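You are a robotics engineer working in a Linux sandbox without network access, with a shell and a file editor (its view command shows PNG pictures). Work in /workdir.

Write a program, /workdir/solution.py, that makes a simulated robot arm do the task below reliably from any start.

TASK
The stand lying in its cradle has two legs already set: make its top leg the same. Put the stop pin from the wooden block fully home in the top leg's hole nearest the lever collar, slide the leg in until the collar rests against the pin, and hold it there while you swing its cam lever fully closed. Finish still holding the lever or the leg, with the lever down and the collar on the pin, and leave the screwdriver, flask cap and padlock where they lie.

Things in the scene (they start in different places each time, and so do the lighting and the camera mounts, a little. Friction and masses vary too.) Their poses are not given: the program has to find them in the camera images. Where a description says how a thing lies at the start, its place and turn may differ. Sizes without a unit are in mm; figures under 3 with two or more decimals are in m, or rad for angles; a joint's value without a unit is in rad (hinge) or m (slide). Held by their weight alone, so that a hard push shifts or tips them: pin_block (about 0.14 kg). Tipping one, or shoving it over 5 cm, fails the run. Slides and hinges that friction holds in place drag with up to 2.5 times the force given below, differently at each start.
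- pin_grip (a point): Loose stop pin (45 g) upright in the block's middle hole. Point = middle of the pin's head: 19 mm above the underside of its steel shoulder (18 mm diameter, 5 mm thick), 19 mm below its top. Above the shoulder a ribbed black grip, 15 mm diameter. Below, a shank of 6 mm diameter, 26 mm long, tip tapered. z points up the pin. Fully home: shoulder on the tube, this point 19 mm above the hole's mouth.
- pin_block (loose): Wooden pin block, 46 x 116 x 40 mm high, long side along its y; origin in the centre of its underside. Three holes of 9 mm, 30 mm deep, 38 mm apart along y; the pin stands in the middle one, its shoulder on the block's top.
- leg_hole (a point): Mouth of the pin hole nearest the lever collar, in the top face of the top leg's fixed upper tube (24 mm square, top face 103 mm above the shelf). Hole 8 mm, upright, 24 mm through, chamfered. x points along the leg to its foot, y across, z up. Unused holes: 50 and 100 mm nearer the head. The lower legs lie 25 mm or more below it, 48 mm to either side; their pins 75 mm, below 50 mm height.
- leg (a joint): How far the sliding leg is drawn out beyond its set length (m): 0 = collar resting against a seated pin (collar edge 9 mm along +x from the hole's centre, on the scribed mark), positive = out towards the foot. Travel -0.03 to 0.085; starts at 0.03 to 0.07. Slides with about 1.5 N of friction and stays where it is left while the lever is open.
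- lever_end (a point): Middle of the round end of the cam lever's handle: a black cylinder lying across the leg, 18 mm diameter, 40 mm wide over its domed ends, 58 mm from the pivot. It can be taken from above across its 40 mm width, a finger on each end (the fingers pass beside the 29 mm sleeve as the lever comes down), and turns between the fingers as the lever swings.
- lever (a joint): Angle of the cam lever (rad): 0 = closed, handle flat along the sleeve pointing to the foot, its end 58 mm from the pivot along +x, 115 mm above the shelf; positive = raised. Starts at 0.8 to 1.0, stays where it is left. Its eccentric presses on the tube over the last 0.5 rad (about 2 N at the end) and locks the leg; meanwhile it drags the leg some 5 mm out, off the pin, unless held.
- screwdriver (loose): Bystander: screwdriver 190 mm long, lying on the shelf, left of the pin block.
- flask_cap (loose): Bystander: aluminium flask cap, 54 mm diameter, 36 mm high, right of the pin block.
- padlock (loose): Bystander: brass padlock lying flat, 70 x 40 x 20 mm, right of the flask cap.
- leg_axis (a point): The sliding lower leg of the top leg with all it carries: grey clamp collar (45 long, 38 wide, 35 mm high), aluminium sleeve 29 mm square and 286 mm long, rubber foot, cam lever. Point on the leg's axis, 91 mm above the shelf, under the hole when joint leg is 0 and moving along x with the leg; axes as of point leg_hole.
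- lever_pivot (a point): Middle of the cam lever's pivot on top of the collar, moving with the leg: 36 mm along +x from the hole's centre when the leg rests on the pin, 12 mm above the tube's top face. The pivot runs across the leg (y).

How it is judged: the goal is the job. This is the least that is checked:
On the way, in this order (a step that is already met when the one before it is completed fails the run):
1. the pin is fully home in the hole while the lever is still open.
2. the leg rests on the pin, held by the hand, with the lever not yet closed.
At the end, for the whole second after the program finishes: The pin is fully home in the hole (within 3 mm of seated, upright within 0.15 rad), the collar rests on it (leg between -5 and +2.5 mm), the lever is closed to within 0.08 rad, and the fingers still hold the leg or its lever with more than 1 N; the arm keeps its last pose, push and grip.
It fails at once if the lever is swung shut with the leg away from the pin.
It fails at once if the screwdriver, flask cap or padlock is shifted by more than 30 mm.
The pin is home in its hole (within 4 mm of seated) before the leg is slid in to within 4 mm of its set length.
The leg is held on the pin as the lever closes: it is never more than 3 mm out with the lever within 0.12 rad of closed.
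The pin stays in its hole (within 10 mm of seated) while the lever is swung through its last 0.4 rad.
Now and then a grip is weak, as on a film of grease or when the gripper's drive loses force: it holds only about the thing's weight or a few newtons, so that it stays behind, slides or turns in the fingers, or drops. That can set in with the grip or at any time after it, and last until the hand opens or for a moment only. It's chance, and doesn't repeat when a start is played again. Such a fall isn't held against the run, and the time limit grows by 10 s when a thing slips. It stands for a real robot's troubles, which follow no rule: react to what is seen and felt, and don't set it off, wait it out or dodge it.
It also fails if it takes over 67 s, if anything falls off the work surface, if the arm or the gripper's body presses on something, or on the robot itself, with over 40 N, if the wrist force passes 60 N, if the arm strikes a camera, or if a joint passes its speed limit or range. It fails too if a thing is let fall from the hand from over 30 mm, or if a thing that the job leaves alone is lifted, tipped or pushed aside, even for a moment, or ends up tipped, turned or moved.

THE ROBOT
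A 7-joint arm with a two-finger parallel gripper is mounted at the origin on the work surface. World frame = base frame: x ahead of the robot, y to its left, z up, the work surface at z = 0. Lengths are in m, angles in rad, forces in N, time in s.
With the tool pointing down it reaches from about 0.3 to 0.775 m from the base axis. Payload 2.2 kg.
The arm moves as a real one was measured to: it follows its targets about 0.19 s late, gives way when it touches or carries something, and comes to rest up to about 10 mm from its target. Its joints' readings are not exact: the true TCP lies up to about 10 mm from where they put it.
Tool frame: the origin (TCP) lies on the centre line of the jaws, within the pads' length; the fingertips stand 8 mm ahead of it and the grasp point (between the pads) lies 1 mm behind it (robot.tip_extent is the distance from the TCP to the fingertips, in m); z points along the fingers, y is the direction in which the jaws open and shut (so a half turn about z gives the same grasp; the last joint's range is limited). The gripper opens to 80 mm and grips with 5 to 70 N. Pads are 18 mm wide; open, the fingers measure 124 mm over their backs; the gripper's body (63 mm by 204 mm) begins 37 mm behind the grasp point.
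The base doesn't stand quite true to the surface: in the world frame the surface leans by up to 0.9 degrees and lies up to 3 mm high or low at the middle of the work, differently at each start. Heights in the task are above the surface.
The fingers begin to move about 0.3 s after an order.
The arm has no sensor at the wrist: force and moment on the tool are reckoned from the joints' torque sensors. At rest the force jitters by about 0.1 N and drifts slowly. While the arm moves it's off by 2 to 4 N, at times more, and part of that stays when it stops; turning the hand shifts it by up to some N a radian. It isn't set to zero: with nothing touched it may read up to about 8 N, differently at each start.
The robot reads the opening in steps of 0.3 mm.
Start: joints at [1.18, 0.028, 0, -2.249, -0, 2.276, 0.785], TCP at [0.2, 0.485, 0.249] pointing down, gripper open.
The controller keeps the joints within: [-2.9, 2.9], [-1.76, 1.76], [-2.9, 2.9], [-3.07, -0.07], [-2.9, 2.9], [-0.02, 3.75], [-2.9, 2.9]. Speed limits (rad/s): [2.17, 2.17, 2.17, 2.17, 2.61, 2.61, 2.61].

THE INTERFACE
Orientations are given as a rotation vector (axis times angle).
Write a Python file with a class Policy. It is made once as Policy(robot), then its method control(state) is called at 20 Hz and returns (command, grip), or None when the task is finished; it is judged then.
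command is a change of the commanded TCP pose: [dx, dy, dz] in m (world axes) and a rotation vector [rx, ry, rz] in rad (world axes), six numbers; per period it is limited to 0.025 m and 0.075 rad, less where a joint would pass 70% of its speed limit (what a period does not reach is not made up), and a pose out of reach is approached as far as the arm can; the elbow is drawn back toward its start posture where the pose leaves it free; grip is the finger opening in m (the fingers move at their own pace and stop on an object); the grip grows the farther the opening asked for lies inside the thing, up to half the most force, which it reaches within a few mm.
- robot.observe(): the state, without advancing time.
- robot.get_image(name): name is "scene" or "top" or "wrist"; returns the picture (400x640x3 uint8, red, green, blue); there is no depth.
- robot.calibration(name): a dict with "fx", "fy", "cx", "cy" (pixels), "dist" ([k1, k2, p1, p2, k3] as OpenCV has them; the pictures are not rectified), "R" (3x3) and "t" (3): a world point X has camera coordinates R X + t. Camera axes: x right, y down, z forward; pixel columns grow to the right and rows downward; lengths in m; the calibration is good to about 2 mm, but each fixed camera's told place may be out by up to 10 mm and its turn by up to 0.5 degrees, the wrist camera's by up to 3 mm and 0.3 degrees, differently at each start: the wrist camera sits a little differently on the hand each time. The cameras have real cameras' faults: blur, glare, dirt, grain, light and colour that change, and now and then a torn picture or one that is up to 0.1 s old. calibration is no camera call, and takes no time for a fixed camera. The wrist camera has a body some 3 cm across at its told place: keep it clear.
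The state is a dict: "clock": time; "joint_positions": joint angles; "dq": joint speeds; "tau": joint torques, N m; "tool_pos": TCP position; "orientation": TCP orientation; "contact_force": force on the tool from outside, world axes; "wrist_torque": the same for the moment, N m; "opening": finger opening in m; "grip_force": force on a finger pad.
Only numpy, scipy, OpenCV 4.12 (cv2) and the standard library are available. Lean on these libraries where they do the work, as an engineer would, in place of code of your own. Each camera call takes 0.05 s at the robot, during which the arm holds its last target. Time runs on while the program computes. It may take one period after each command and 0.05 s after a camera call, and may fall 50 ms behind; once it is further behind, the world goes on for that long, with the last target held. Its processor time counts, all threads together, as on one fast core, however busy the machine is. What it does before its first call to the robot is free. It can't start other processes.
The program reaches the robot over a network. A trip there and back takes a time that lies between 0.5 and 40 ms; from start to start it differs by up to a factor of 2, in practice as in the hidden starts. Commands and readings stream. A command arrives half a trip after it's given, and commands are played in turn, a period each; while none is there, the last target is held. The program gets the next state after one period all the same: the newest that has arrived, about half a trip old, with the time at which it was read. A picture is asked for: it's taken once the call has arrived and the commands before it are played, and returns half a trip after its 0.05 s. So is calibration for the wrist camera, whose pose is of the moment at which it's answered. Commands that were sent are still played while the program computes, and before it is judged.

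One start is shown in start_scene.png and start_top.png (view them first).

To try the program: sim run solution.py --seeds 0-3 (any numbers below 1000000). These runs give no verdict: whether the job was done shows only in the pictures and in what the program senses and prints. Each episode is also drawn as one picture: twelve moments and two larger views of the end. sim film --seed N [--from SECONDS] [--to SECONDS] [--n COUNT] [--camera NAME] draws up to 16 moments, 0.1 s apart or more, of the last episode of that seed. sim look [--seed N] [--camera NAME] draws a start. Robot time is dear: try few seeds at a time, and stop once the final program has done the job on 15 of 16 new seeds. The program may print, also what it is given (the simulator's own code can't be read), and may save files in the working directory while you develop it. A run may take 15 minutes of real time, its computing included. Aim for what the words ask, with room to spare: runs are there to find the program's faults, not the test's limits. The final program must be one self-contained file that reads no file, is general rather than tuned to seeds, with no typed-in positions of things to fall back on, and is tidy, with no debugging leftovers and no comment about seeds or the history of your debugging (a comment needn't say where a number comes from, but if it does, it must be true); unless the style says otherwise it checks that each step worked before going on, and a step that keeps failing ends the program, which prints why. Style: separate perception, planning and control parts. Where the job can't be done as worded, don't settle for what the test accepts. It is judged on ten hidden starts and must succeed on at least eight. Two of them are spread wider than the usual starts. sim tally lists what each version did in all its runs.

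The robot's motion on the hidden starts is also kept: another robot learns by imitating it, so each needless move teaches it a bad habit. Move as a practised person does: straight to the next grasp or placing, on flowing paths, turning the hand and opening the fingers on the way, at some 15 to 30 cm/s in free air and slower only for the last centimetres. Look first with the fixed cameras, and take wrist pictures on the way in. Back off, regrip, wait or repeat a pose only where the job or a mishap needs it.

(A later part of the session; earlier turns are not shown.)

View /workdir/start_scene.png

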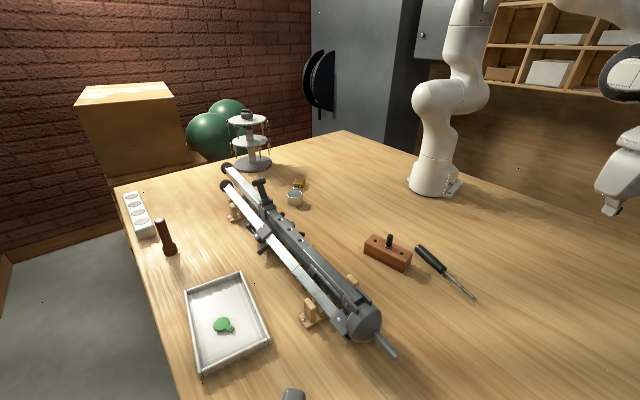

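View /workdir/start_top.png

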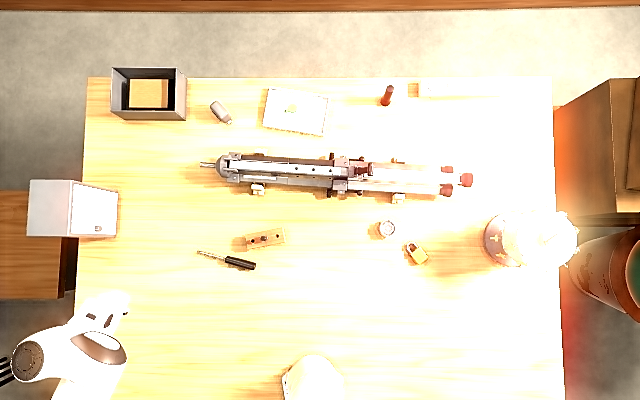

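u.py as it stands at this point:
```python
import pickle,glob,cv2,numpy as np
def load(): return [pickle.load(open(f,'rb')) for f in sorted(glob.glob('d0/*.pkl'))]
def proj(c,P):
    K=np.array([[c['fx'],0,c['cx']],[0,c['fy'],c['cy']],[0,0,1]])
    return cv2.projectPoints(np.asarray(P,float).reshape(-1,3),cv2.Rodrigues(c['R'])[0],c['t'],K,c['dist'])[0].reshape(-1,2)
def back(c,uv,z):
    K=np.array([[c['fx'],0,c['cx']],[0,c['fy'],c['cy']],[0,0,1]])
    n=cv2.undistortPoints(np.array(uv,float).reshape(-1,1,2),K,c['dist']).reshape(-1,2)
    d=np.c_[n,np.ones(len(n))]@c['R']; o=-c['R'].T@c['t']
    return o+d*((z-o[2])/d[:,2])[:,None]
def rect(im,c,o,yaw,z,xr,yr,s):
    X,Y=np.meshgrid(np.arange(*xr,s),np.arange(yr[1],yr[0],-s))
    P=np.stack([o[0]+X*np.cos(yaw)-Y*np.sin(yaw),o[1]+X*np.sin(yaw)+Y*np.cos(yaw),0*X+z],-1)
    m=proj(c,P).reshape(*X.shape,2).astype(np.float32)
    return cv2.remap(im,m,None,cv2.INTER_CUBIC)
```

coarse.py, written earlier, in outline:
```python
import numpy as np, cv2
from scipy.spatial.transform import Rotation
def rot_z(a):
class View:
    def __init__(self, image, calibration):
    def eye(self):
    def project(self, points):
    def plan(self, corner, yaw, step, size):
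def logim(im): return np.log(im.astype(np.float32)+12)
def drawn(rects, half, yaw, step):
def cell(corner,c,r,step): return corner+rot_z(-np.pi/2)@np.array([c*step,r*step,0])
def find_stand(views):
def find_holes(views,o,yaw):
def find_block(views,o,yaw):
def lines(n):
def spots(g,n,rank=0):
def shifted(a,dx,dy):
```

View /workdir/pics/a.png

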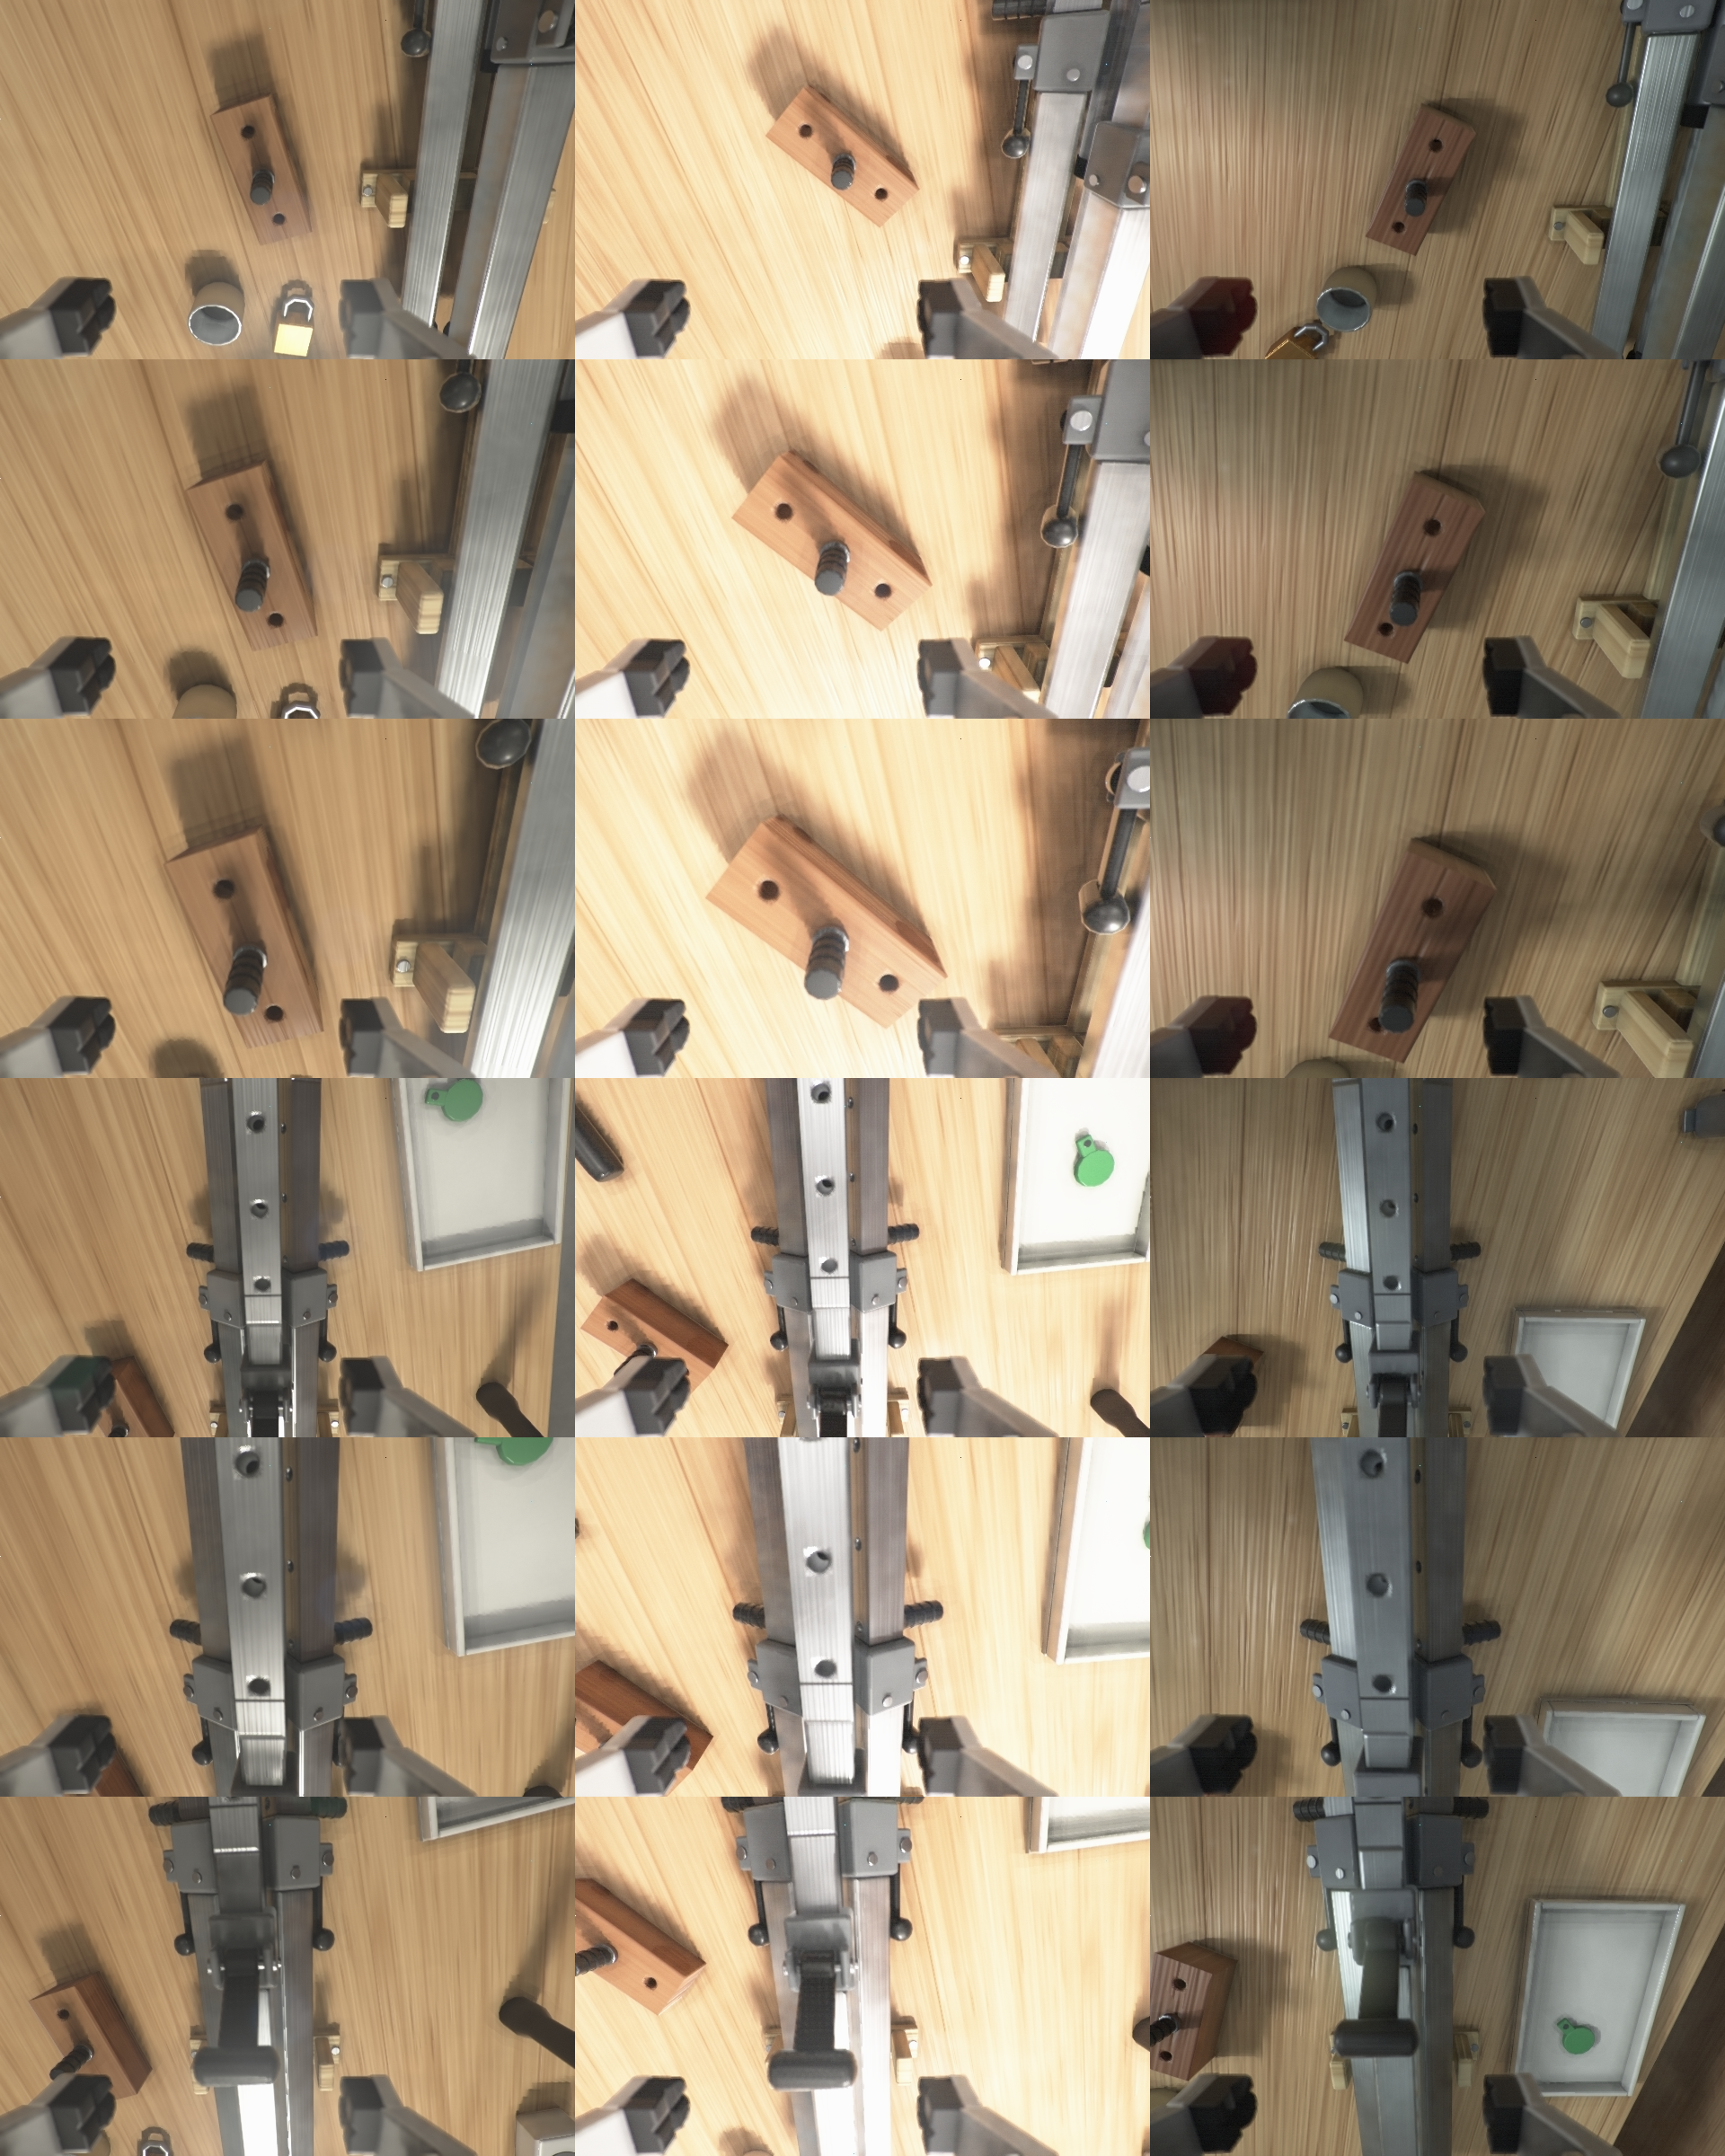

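```bash
cd /workdir; cat > v2.py <<'E'
from u import *
from coarse import *
D=[pickle.load(open(f,'rb')) for f in sorted(glob.glob('d1/*.pkl'))]
out=[]
for log,pics,(h,yaw,b,by) in D:
  for k in (3,4):
    v=View(*pics[k][1:3]); r=v.plan(h+rot_z(yaw)@[-.12,-.025,0],yaw,.000125,(1800,400))[...,::-1]
    r=cv2.normalize(r,None,0,255,cv2.NORM_MINMAX)
    out.append(r[40:-40])
cv2.imwrite('pics/a.png',np.vstack(out))
cv2.imwrite('pics/b.png',np.hstack([cv2.resize((255*(d[1][5][1][:360,190:370,::-1]/255.)**.7).astype(np.uint8),None,fx=3.5,fy=3.5,interpolation=cv2.INTER_CUBIC) for d in D]))
E
python3 v2.py
```

View /workdir/pics/a.png

View /workdir/pics/b.png

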